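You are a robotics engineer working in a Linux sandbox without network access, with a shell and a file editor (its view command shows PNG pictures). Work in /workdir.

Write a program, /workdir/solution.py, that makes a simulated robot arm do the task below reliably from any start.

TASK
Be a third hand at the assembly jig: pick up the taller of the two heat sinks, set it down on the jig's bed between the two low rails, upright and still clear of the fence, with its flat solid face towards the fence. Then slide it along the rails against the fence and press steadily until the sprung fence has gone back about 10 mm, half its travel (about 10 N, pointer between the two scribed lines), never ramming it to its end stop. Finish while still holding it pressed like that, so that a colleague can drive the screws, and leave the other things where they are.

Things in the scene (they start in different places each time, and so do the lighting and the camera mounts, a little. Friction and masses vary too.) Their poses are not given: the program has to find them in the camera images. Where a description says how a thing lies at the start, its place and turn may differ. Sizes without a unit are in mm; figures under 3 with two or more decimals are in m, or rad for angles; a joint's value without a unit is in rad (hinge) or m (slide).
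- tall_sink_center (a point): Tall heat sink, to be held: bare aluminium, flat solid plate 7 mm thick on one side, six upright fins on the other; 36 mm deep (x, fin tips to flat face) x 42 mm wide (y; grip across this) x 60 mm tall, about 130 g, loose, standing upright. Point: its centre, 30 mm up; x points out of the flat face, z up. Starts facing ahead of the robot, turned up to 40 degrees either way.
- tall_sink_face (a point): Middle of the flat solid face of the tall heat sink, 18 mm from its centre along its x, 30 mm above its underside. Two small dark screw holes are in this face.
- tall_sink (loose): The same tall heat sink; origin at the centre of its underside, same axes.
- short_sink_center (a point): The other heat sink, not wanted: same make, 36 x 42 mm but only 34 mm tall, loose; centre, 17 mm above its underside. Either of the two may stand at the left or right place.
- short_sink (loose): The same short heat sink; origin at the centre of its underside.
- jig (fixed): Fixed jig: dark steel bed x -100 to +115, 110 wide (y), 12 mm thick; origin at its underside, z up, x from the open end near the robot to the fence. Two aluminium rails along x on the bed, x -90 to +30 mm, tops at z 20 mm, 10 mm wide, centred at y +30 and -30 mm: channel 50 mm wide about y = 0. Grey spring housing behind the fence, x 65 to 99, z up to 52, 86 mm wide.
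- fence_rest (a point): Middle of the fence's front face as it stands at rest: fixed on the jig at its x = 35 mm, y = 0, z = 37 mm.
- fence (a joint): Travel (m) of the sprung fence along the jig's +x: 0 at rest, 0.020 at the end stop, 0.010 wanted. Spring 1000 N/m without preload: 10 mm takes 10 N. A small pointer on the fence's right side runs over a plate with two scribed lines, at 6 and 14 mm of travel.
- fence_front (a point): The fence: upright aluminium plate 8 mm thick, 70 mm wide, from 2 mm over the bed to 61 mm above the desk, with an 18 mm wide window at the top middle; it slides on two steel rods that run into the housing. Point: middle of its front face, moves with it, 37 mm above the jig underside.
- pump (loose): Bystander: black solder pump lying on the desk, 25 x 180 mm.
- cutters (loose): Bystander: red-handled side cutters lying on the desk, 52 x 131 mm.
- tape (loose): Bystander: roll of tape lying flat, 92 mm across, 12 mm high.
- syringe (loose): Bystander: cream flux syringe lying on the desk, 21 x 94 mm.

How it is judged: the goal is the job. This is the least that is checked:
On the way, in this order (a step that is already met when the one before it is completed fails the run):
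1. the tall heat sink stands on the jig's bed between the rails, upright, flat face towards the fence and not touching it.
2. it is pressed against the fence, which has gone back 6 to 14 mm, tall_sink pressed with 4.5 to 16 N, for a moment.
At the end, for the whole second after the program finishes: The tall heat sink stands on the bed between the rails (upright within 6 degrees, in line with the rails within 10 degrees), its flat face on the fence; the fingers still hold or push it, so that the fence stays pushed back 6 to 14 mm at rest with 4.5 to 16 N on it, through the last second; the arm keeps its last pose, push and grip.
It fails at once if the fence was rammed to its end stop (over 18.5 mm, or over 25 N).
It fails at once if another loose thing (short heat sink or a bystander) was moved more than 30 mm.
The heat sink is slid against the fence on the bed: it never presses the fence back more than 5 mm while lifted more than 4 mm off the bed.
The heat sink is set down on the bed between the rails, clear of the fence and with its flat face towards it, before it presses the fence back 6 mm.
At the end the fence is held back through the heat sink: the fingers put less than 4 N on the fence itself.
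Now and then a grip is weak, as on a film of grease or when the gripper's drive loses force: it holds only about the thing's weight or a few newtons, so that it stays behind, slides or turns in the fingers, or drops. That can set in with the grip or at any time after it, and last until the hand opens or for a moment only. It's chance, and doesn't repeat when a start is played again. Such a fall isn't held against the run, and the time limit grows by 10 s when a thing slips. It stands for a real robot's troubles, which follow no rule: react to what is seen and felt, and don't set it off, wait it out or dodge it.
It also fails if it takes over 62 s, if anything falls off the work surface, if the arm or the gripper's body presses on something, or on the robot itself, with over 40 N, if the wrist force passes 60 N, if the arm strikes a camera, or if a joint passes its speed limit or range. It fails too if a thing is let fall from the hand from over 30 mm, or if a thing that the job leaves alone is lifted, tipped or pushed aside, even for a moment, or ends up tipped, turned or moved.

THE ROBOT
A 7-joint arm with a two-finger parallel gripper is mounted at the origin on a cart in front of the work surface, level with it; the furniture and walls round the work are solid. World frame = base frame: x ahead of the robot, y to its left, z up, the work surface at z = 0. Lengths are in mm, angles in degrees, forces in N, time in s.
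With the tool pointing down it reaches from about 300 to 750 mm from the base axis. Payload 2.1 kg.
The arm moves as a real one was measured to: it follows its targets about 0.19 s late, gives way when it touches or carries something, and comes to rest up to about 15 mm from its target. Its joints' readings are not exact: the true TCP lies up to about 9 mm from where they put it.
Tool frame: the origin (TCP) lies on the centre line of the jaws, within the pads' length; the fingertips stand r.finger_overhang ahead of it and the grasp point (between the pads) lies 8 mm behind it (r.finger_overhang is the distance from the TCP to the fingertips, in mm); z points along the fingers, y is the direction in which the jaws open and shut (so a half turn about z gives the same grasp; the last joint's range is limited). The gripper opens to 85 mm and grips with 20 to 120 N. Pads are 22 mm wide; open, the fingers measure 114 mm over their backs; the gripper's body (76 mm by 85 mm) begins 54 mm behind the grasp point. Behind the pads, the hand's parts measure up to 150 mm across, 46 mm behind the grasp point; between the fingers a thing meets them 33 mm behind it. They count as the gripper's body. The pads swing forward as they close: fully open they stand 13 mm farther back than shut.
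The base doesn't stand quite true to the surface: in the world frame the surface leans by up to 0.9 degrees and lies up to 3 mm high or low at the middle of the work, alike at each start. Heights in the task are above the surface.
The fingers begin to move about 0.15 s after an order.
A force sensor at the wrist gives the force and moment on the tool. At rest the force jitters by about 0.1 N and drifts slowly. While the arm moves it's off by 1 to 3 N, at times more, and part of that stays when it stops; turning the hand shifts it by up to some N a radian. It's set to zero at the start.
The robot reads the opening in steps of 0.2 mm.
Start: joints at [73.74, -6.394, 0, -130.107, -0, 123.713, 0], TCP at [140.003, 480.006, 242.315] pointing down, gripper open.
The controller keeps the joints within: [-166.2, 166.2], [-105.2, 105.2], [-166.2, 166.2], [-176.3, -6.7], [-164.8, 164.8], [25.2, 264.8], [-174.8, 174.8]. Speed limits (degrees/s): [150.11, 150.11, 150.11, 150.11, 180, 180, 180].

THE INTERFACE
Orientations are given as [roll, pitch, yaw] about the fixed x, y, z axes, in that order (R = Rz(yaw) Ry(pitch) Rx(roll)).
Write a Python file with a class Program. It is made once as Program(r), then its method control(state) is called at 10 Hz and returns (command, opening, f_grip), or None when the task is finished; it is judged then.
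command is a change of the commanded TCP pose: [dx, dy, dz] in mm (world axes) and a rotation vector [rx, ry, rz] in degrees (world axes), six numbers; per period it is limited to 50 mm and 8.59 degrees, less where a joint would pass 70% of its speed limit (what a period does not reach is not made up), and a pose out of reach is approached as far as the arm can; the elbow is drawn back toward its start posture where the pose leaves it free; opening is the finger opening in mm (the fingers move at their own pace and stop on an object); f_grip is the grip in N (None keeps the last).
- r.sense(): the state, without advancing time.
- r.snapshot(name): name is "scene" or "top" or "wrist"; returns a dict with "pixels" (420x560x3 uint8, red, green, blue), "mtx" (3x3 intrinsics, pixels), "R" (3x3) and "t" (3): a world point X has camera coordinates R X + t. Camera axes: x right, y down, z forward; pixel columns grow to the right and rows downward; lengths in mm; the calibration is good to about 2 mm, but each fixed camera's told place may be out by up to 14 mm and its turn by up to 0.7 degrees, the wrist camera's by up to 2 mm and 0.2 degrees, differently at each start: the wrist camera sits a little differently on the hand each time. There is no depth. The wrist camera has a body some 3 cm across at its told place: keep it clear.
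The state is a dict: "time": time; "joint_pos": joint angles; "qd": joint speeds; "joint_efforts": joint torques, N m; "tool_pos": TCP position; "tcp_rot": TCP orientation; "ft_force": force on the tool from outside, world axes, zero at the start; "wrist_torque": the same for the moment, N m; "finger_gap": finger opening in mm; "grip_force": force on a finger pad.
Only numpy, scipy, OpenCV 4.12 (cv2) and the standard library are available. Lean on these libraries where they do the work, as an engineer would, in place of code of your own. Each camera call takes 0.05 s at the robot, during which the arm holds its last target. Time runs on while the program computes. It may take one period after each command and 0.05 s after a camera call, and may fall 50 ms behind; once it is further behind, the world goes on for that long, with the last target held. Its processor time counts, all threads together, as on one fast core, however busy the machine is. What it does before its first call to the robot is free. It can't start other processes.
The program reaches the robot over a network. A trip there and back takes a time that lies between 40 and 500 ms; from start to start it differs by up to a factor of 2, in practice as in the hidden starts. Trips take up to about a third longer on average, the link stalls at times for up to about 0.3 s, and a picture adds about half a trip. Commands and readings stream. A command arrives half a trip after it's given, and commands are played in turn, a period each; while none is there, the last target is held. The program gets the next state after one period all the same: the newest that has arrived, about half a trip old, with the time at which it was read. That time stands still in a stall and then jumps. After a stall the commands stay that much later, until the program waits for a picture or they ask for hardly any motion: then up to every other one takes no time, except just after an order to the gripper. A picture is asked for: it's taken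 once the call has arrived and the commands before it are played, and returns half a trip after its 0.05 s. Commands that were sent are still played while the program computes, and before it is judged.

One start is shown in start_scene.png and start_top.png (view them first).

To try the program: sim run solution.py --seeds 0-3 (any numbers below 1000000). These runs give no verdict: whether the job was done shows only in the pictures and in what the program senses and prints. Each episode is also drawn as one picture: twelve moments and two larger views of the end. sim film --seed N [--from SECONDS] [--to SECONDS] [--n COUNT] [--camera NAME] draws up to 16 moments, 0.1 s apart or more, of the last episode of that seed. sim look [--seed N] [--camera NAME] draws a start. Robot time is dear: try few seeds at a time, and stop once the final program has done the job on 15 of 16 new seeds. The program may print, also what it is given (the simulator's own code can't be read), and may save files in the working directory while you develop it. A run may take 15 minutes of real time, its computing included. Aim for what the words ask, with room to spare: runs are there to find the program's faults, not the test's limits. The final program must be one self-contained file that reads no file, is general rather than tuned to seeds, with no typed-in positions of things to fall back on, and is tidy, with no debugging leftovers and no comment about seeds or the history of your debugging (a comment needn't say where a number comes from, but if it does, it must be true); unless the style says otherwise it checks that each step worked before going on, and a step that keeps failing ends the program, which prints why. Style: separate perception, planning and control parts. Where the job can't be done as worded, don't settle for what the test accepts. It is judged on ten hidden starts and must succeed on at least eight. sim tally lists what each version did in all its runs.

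View /workdir/start_scene.png

View /workdir/start_top.png

```bash
cd /workdir; ls -la; sim --help; sim run --help; sim look --help; sim film --help; nproc; python3 -c "import cv2,scipy,numpy;print(cv2.__version__,scipy.__version__,numpy.__version__)"
```

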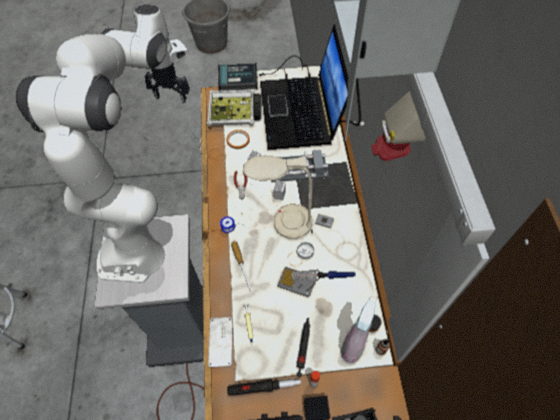

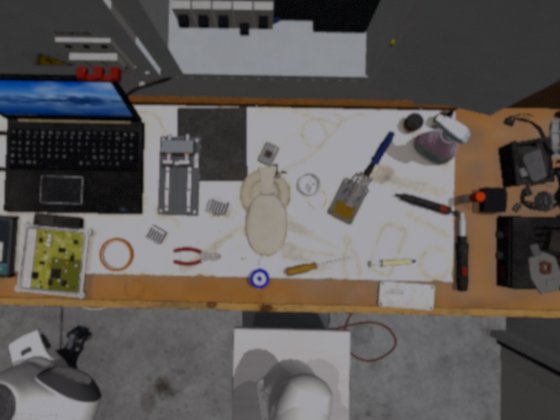

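```text
total 692
drwxr-xr-x  3 agent agent   4096 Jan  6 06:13 .
drwxr-xr-x 23 root  root    4096 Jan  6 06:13 ..
drwxr-xr-x  2 agent agent   4096 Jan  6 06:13 pics
-rw-r--r--  1 agent agent 413127 Jan  1  1970 start_scene.png
-rw-r--r--  1 agent agent 280142 Jan  1  1970 start_top.png
usage: sim [-h] {run,look,film,tally} ...

positional arguments:
  {run,look,film,tally}

options:
  -h, --help            show this help message and exit
usage: sim run [-h] [--seeds SEEDS] [--film] program

positional arguments:
  program

options:
  -h, --help     show this help message and exit
  --seeds SEEDS
  --film
usage: sim look [-h] [--seed SEED] [--camera CAMERA]

options:
  -h, --help       show this help message and exit
  --seed SEED
  --camera CAMERA
usage: sim film [-h] [--seed SEED] [--from START] [--to STOP] [--n N]
                [--camera CAMERA]

options:
  -h, --help       show this help message and exit
  --seed SEED
  --from START
  --to STOP
  --n N
  --camera CAMERA
4
4.12.0 1.16.1 2.3.5
```

```bash
cd /workdir; for s in 0 1 2 3; do for c in top scene wrist; do sim look --seed $s --camera $c; done; done; ls pics; sim tally
```

```text
picture: /workdir/pics/look_1.png
picture: /workdir/pics/look_2.png
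picture: /workdir/pics/look_3.png
picture: /workdir/pics/look_4.png
picture: /workdir/pics/look_5.png
picture: /workdir/pics/look_6.png
picture: /workdir/pics/look_7.png
picture: /workdir/pics/look_8.png
picture: /workdir/pics/look_9.png
picture: /workdir/pics/look_10.png
picture: /workdir/pics/look_11.png
picture: /workdir/pics/look_12.png
look_1.png
look_10.png
look_11.png
look_12.png
look_2.png
look_3.png
look_4.png
look_5.png
look_6.png
look_7.png
look_8.png
look_9.png
no runs yet
```

```bash
cd /workdir; python3 -c "
import cv2,numpy as np
I=[cv2.imread(f'pics/look_{i}.png') for i in range(1,13)]
print(I[0].shape)
cv2.imwrite('a.png',np.vstack([np.hstack(I[3*k:3*k+3]) for k in range(4)]))
cv2.imwrite('b.png',np.vstack([np.hstack([cv2.resize(I[3*k][80:320,60:380],None,fx=3,fy=3,interpolation=cv2.INTER_CUBIC) for k in ks]) for ks in ((0,1),(2,3))]))
"
```

View /workdir/a.png

View /workdir/b.png

```text
(420, 560, 3)
```

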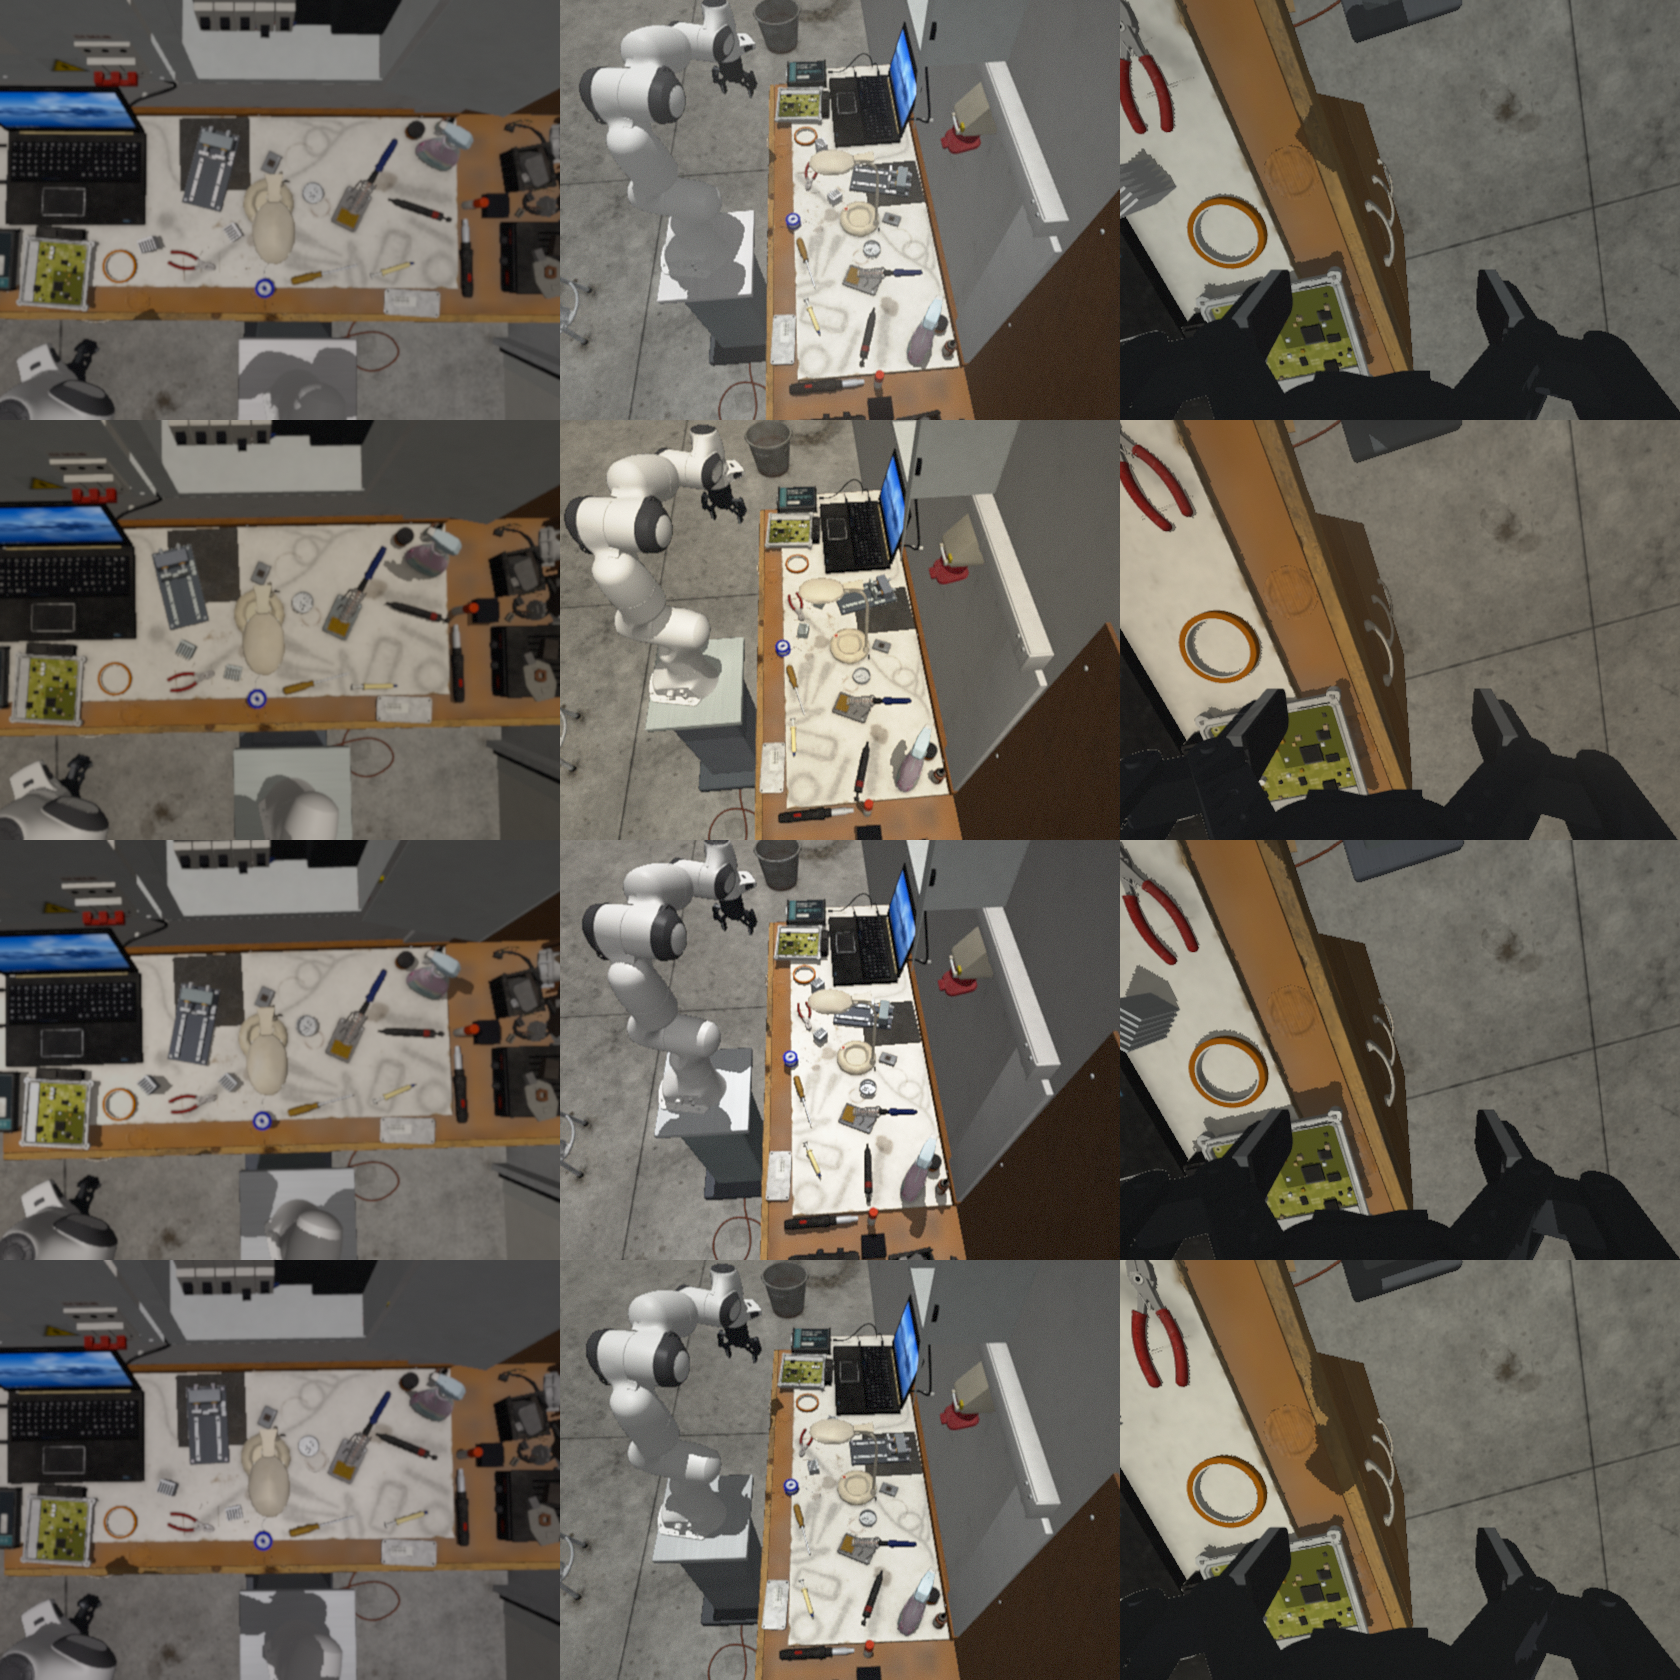

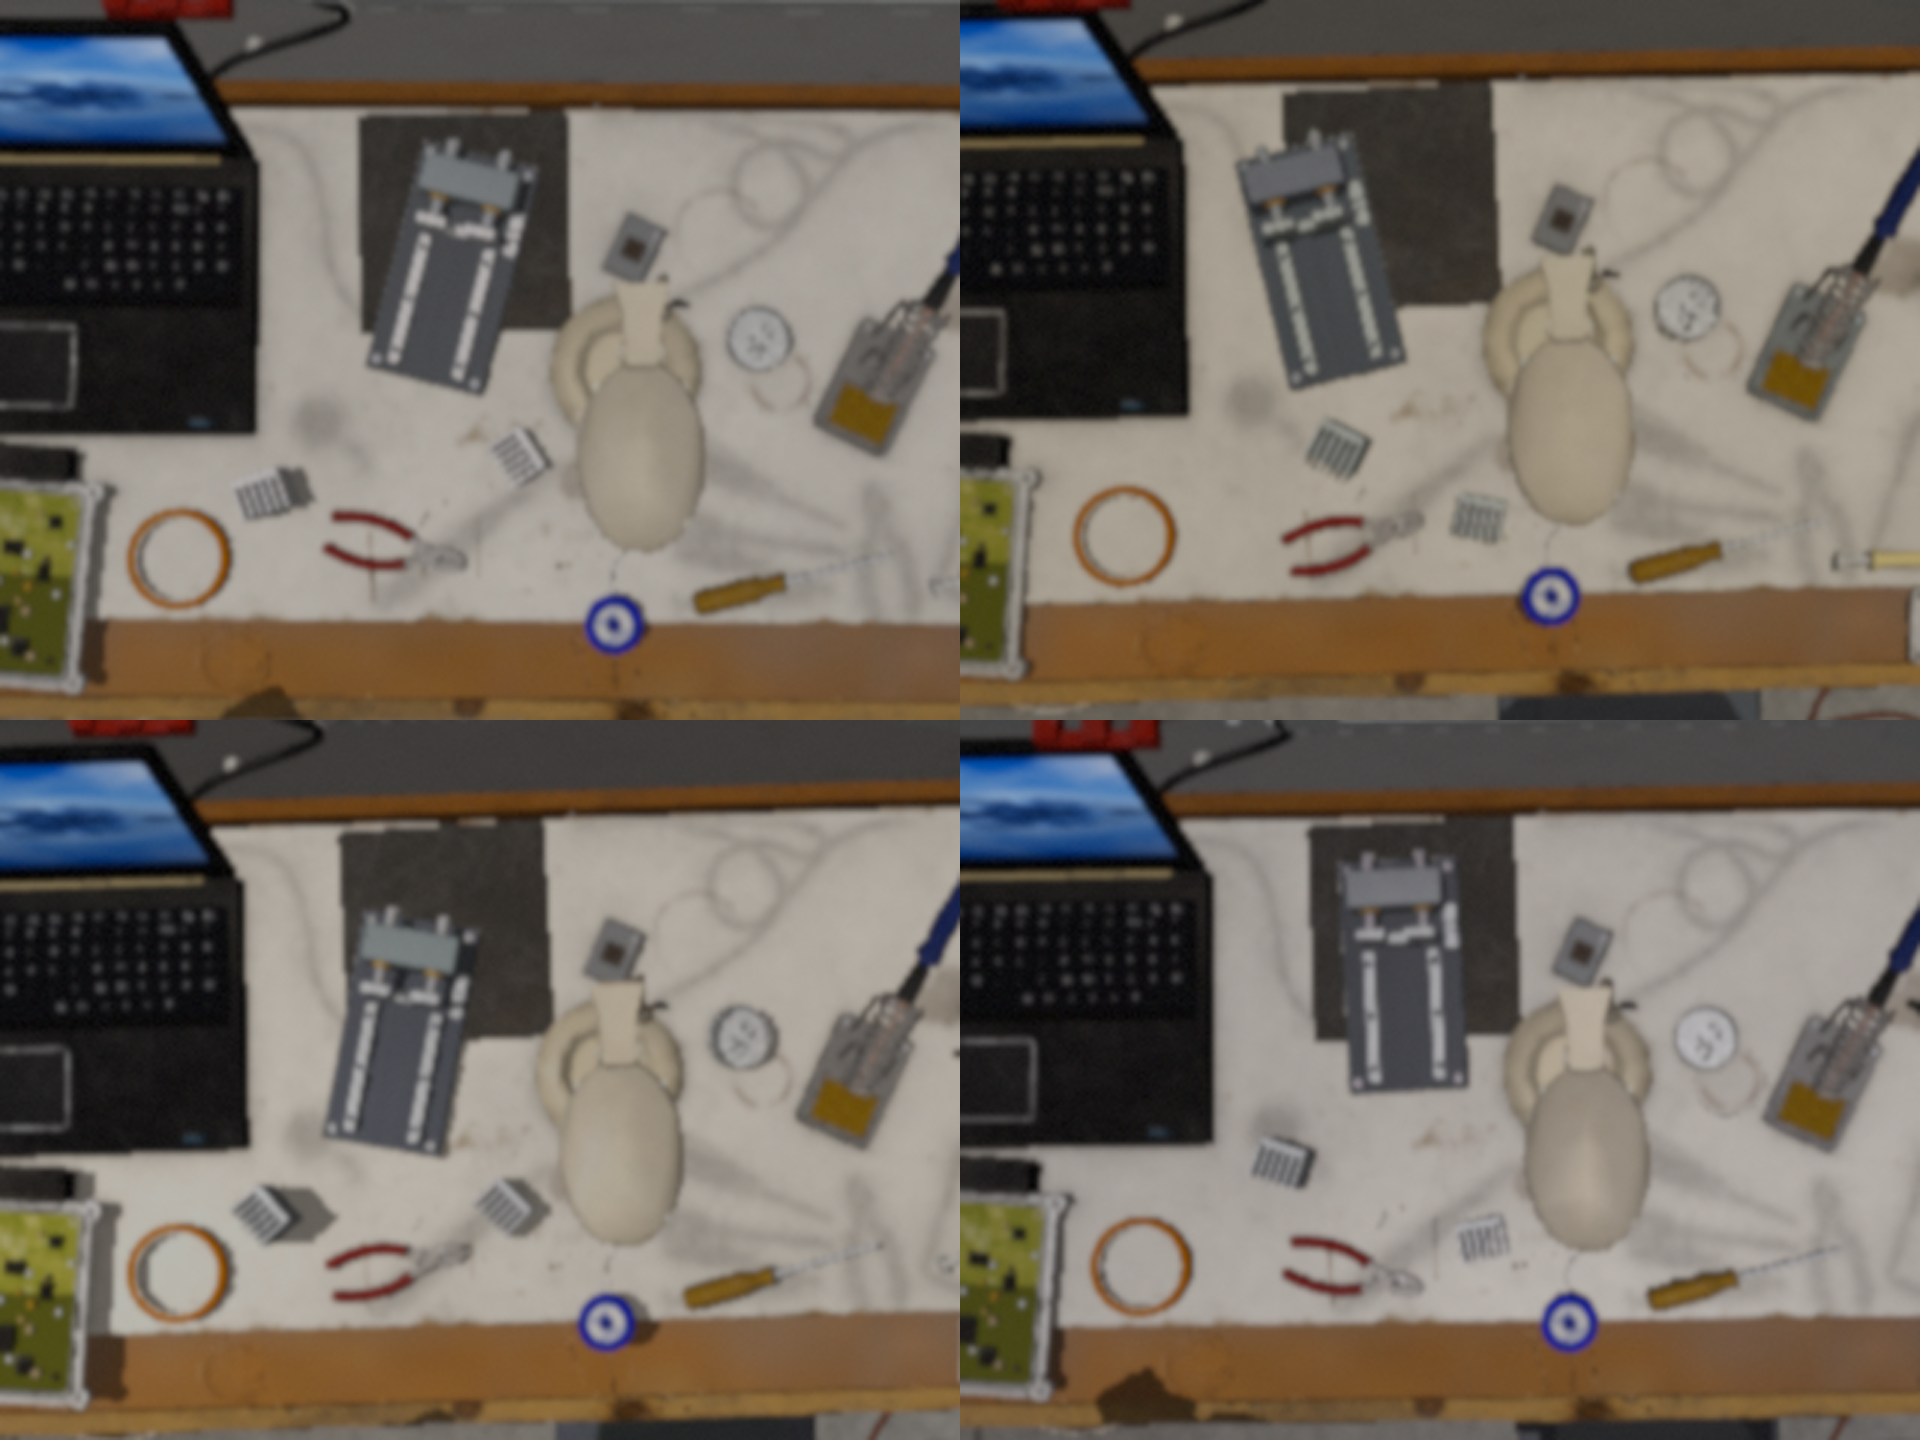

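```bash
cd /workdir; mkdir -p d; cat > p0.py <<'E'
import numpy as np, pickle, time,os
np.set_printoptions(precision=3,suppress=True)
class Program:
    def __init__(s,r):
        s.r=r; print([a for a in dir(r) if not a.startswith('_')], r.finger_overhang)
        st=r.sense(); print(st)
        D={n:r.snapshot(n) for n in ('top','scene','wrist')}
        for n,d in D.items(): print(n,d.keys(),d['mtx'],d['R'],d['t'],-d['R'].T@d['t'],r.sense()['time'],sep='\n')
        D['st']=st
        k=len([f for f in os.listdir('d') if f.startswith('p0')])
        pickle.dump(D,open(f'd/p0_{k}.pkl','wb'))
    def control(s,st): return None
E
sim run p0.py --seeds 0
```

```text
seed 0: ran (1.96 s)
  peaks (forces smoothed over 0.04 s; joint_speed as a share of its limit): {'wrist_N': 0.03, 'joint_speed': 0.0}
  printed:
    ['PlanningError', 'finger_overhang', 'sense', 'snapshot'] 11.0
    {'time': 0.0, 'joint_pos': array([  73.739,   -6.29 ,    0.   , -130.136,   -0.   ,  123.722,
              0.   ]), 'qd': array([-0.202, -0.094, -0.16 , -0.025,  0.093,  0.31 ,  0.025]), 'joint_efforts': array([  0.051, -26.777,   0.003,  23.197,   0.666,   2.475,   0.079]), 'tool_pos': array([139.909, 479.69 , 241.194]), 'tcp_rot': array([180.   ,   0.124,  73.739]), 'ft_force': array([0., 0., 0.]), 'wrist_torque': array([-0.002, -0.001, -0.003]), 'grip_force': 0.0, 'finger_gap': 85.491}
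    top
    dict_keys(['pixels', 'mtx', 'R', 't'])
    [[498.74    0.    268.568]
     [  0.    498.74  213.066]
     [  0.      0.      1.   ]]
    [[-0.003 -1.     0.008]
     [-0.999  0.003 -0.05 ]
     [ 0.05  -0.008 -0.999]]
    [  83.102  497.576 1350.431]
    [ 429.09    92.887 1373.101]
    0.5917
    scene
    dict_keys(['pixels', 'mtx', 'R', 't'])
    [[452.035   0.    284.368]
     [  0.    452.035 221.001]
     [  0.      0.      1.   ]]
    [[ 0.996 -0.086 -0.019]
     [-0.083 -0.846 -0.527]
     [ 0.029  0.526 -0.85 ]]
    [-451.682  121.28  1528.781]
    [ 415.163 -740.389 1354.754]
    0.5917
    wrist
    dict_keys(['pixels', 'mtx', 'R', 't'])
    [[317.713   0.    280.798]
     [  0.    317.713 208.92 ]
     [  0.      0.      1.   ]]
    [[-0.959  0.282  0.   ]
     [ 0.269  0.915  0.299]
     [ 0.084  0.287 -0.954]]
    [  -8.174 -515.165  229.338]
    [111.517 408.108 372.919]
    0.5917
1 run
```

```bash
cd /workdir; cat > t.py <<'E'
import pickle,numpy as np,cv2
np.set_printoptions(precision=1,suppress=True)
D=pickle.load(open('d/p0_0.pkl','rb'))
def P(c): return c['mtx']@np.c_[c['R'],c['t']]
def tri(a,b):
    X=cv2.triangulatePoints(P(D['top']),P(D['scene']),np.float64(a)[:,None],np.float64(b)[:,None]);return (X[:3]/X[3]).ravel()
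def pl(c,u,z):
    c=D[c];o=-c['R'].T@c['t'];d=c['R'].T@np.linalg.solve(c['mtx'],[*u,1]);return o+d*(z-o[2])/d[2]
h=tri((273,232),(272,161));print(h)
for u in [(252,232),(295,232),(273,201),(273,263),(273,175)]: print(u,pl('top',u,h[2]))
for u in [(233,232),(151,244),(213,165),(145,222),(145,135),(269,203),(244,203),(120,266),(95,243),(265,288)]: print(u,pl('top',u,0))
print('screen',tri((122,88),(357,108)))
cv2.imwrite('a.png',cv2.resize(D['scene']['pixels'][10:260,190:420,::-1],None,fx=5,fy=5,interpolation=cv2.INTER_CUBIC))
E
python3 t.py
```

View /workdir/a.png

```text
[437.3  75.7 362. ]
(252, 232) [441.8 118.3 362. ]
(295, 232) [441.6  31.1 362. ]
(273, 201) [504.7  75.5 362. ]
(273, 263) [379.1  75.9 362. ]
(273, 175) [557.8  75.3 362. ]
(233, 232) [446.5 179.6   0. ]
(151, 244) [414.3 404.3   0. ]
(213, 165) [632. 235.   0.]
(145, 222) [474.7 421.3   0. ]
(145, 135) [716.1 423.6  -0. ]
(269, 203) [526.2  80.3   0. ]
(244, 203) [526.4 149.3   0. ]
(120, 266) [354.5 488.5   0. ]
(95, 243) [417.5 557.6   0. ]
(265, 288) [293.2  92.    0. ]
screen [775.  434.5 188.3]
```

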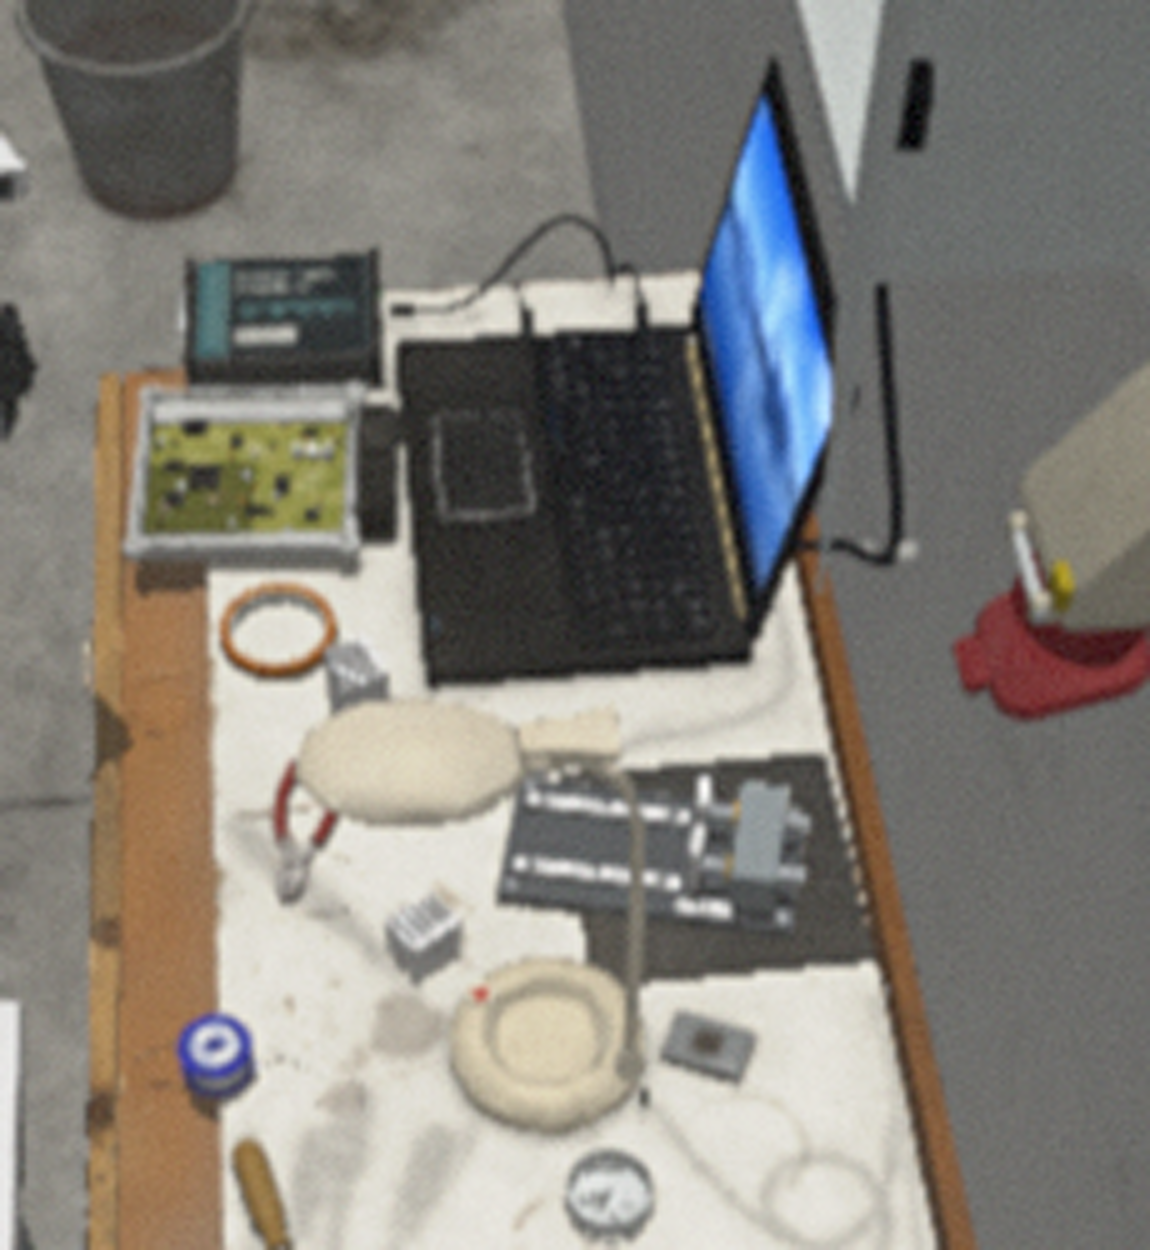

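```bash
cd /workdir; cat > p1.py <<'E'
import numpy as np, pickle, time,os
from scipy.spatial.transform import Rotation as Ro
np.set_printoptions(precision=1,suppress=True)
class Program:
    def __init__(s,r):
        s.r=r; s.log=[]; s.sn=[]; s.st=r.sense()
        s.p=s.st['tool_pos'].copy(); s.R=Ro.from_euler('xyz',s.st['tcp_rot'],degrees=True); s.g=s.run()
    def move(s,p,yaw,T,pitch=0):
        R=Ro.from_euler('z',yaw,degrees=True)*Ro.from_euler('y',-pitch,degrees=True)*Ro.from_euler('x',180,degrees=True)
        dp=np.array(p)-s.p; dr=(R*s.R.inv()).as_rotvec(degrees=True); n=int(T*10)
        u=np.diff(0.5-0.5*np.cos(np.linspace(0,np.pi,n+1)))
        for k in u:
            s.p=s.p+dp*k; s.R=Ro.from_rotvec(dr*k,degrees=True)*s.R
            yield np.r_[dp*k,dr*k]
        for k in range(10): yield np.zeros(6)
        Rm=Ro.from_euler('xyz',s.st['tcp_rot'],degrees=True)
        print(round(s.st['time'],2),'err',s.st['tool_pos']-s.p,(Rm*s.R.inv()).as_rotvec(degrees=True),s.st['ft_force'],s.st['joint_pos'])
    def snap(s,n):
        d=s.r.snapshot(n); d['name']=n; d['st']=s.st; d['st2']=s.r.sense(); s.sn.append(d)
    def run(s):
        s.snap('top')
        yield from s.move((480,320,242),0,2.5); s.snap('wrist')
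        yield from s.move((440,370,150),0,1.5); s.snap('wrist')
        yield from s.move((440,260,150),0,1.5); s.snap('wrist')
        yield from s.move((560,290,150),0,1.5); s.snap('wrist')
        yield from s.move((600,290,110),0,1.5); s.snap('wrist')
        k=len([f for f in os.listdir('d') if f.startswith('p1')])
        pickle.dump((s.log,s.sn),open(f'd/p1_{os.getpid()}.pkl','wb')); print(os.getpid())
    def control(s,st):
        s.st=st; s.log.append((st,s.p.copy(),s.R.as_rotvec()))
        c=next(s.g,None)
        return None if c is None else (c,85,None)
E
sim run p1.py --seeds 0-2; ls d
```

```text
seed 0: ran (16.17 s)
  peaks (forces smoothed over 0.04 s; joint_speed as a share of its limit): {'wrist_N': 0.54, 'joint_speed': 0.18}
  printed:
    3.66 err [ 0.6 -2.4 -3.4] [ 0.  -1.1  0.8] [ 0.6 -0.8 -0.1] [  44.1    5.9  -10.7 -116.     0.6  122.8   32.4]
    6.38 err [-0.1 -3.5 -0.2] [-0.7  0.6  0.5] [ 0.9 -0.7 -0.1] [  42.6   13.1   -2.8 -120.     0.6  132.2   38.9]
    9.11 err [ 1.1  2.  -4.7] [-0.5  1.  -0.9] [ 0.6 -0.8 -0. ] [  35.     4.7   -4.3 -132.3    0.6  135.9   31.2]
    11.83 err [-0.9 -1.3 -2.3] [-0.1 -1.1 -0.6] [ 0.6 -0.8 -0. ] [  30.1   20.9   -2.8 -109.1    0.6  130.9   27.7]
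    14.59 err [-3.8 -2.3 -1. ] [-0.3 -0.3 -0.7] [ 0.6 -0.6  0.1] [  27.5   29.8   -1.8 -101.     0.6  130.9   26.3]
    1081
seed 1: ran (16.54 s)
  peaks (forces smoothed over 0.04 s; joint_speed as a share of its limit): {'wrist_N': 0.52, 'joint_speed': 0.17}
  printed:
    3.69 err [ 0.6 -2.5 -3.4] [-0.  -1.1  0.8] [-0.7  0.  -0.1] [  44.3    5.9  -10.9 -116.     0.6  122.8   32.4]
    6.47 err [-0.1 -3.6 -0.2] [-0.7  0.6  0.5] [-0.7  0.1 -0. ] [  42.6   13.1   -2.8 -120.     0.6  132.2   38.9]
    9.29 err [ 1.1  2.1 -4.7] [-0.5  1.  -0.9] [-0.7  0.4  0. ] [  35.     4.7   -4.3 -132.3    0.6  135.9   31.2]
    12.07 err [-0.9 -1.3 -2.3] [-0.1 -1.1 -0.6] [-0.6 -0.2 -0.1] [  30.1   20.9   -2.9 -109.1    0.6  130.9   27.7]
    14.87 err [-3.8 -2.3 -1. ] [-0.4 -0.3 -0.7] [-0.8  0.  -0. ] [  27.5   29.8   -1.8 -101.     0.6  130.9   26.3]
    1080
seed 2: ran (16.68 s)
  peaks (forces smoothed over 0.04 s; joint_speed as a share of its limit): {'wrist_N': 0.53, 'joint_speed': 0.17}
  printed:
    3.76 err [ 0.6 -2.5 -3.4] [-0.  -1.1  0.8] [-0.2 -0.2  0.1] [  44.3    5.9  -10.9 -116.     0.6  122.8   32.4]
    6.56 err [-0.1 -3.5 -0.2] [-0.7  0.6  0.5] [-0.  -0.3 -0. ] [  42.6   13.1   -2.8 -120.     0.6  132.2   38.9]
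    9.34 err [ 1.   2.2 -4.7] [-0.5  1.  -0.9] [-0.1 -0.1  0.1] [  35.     4.7   -4.3 -132.3    0.6  135.9   31.2]
    12.19 err [-0.9 -1.3 -2.3] [-0.1 -1.1 -0.6] [-0.2 -0.2  0.1] [  30.1   20.9   -2.9 -109.1    0.6  130.9   27.7]
    14.98 err [-3.8 -2.3 -1. ] [-0.4 -0.3 -0.7] [-0.3 -0.2  0.1] [  27.5   29.8   -1.8 -101.     0.6  130.9   26.3]
    1083
seed 0 drawn, picture: /workdir/pics/film_4_0.png
seed 1 drawn, picture: /workdir/pics/film_4_1.png
seed 2 drawn, picture: /workdir/pics/film_4_2.png
3 run
p0_0.pkl
p1_1080.pkl
p1_1081.pkl
p1_1083.pkl
```

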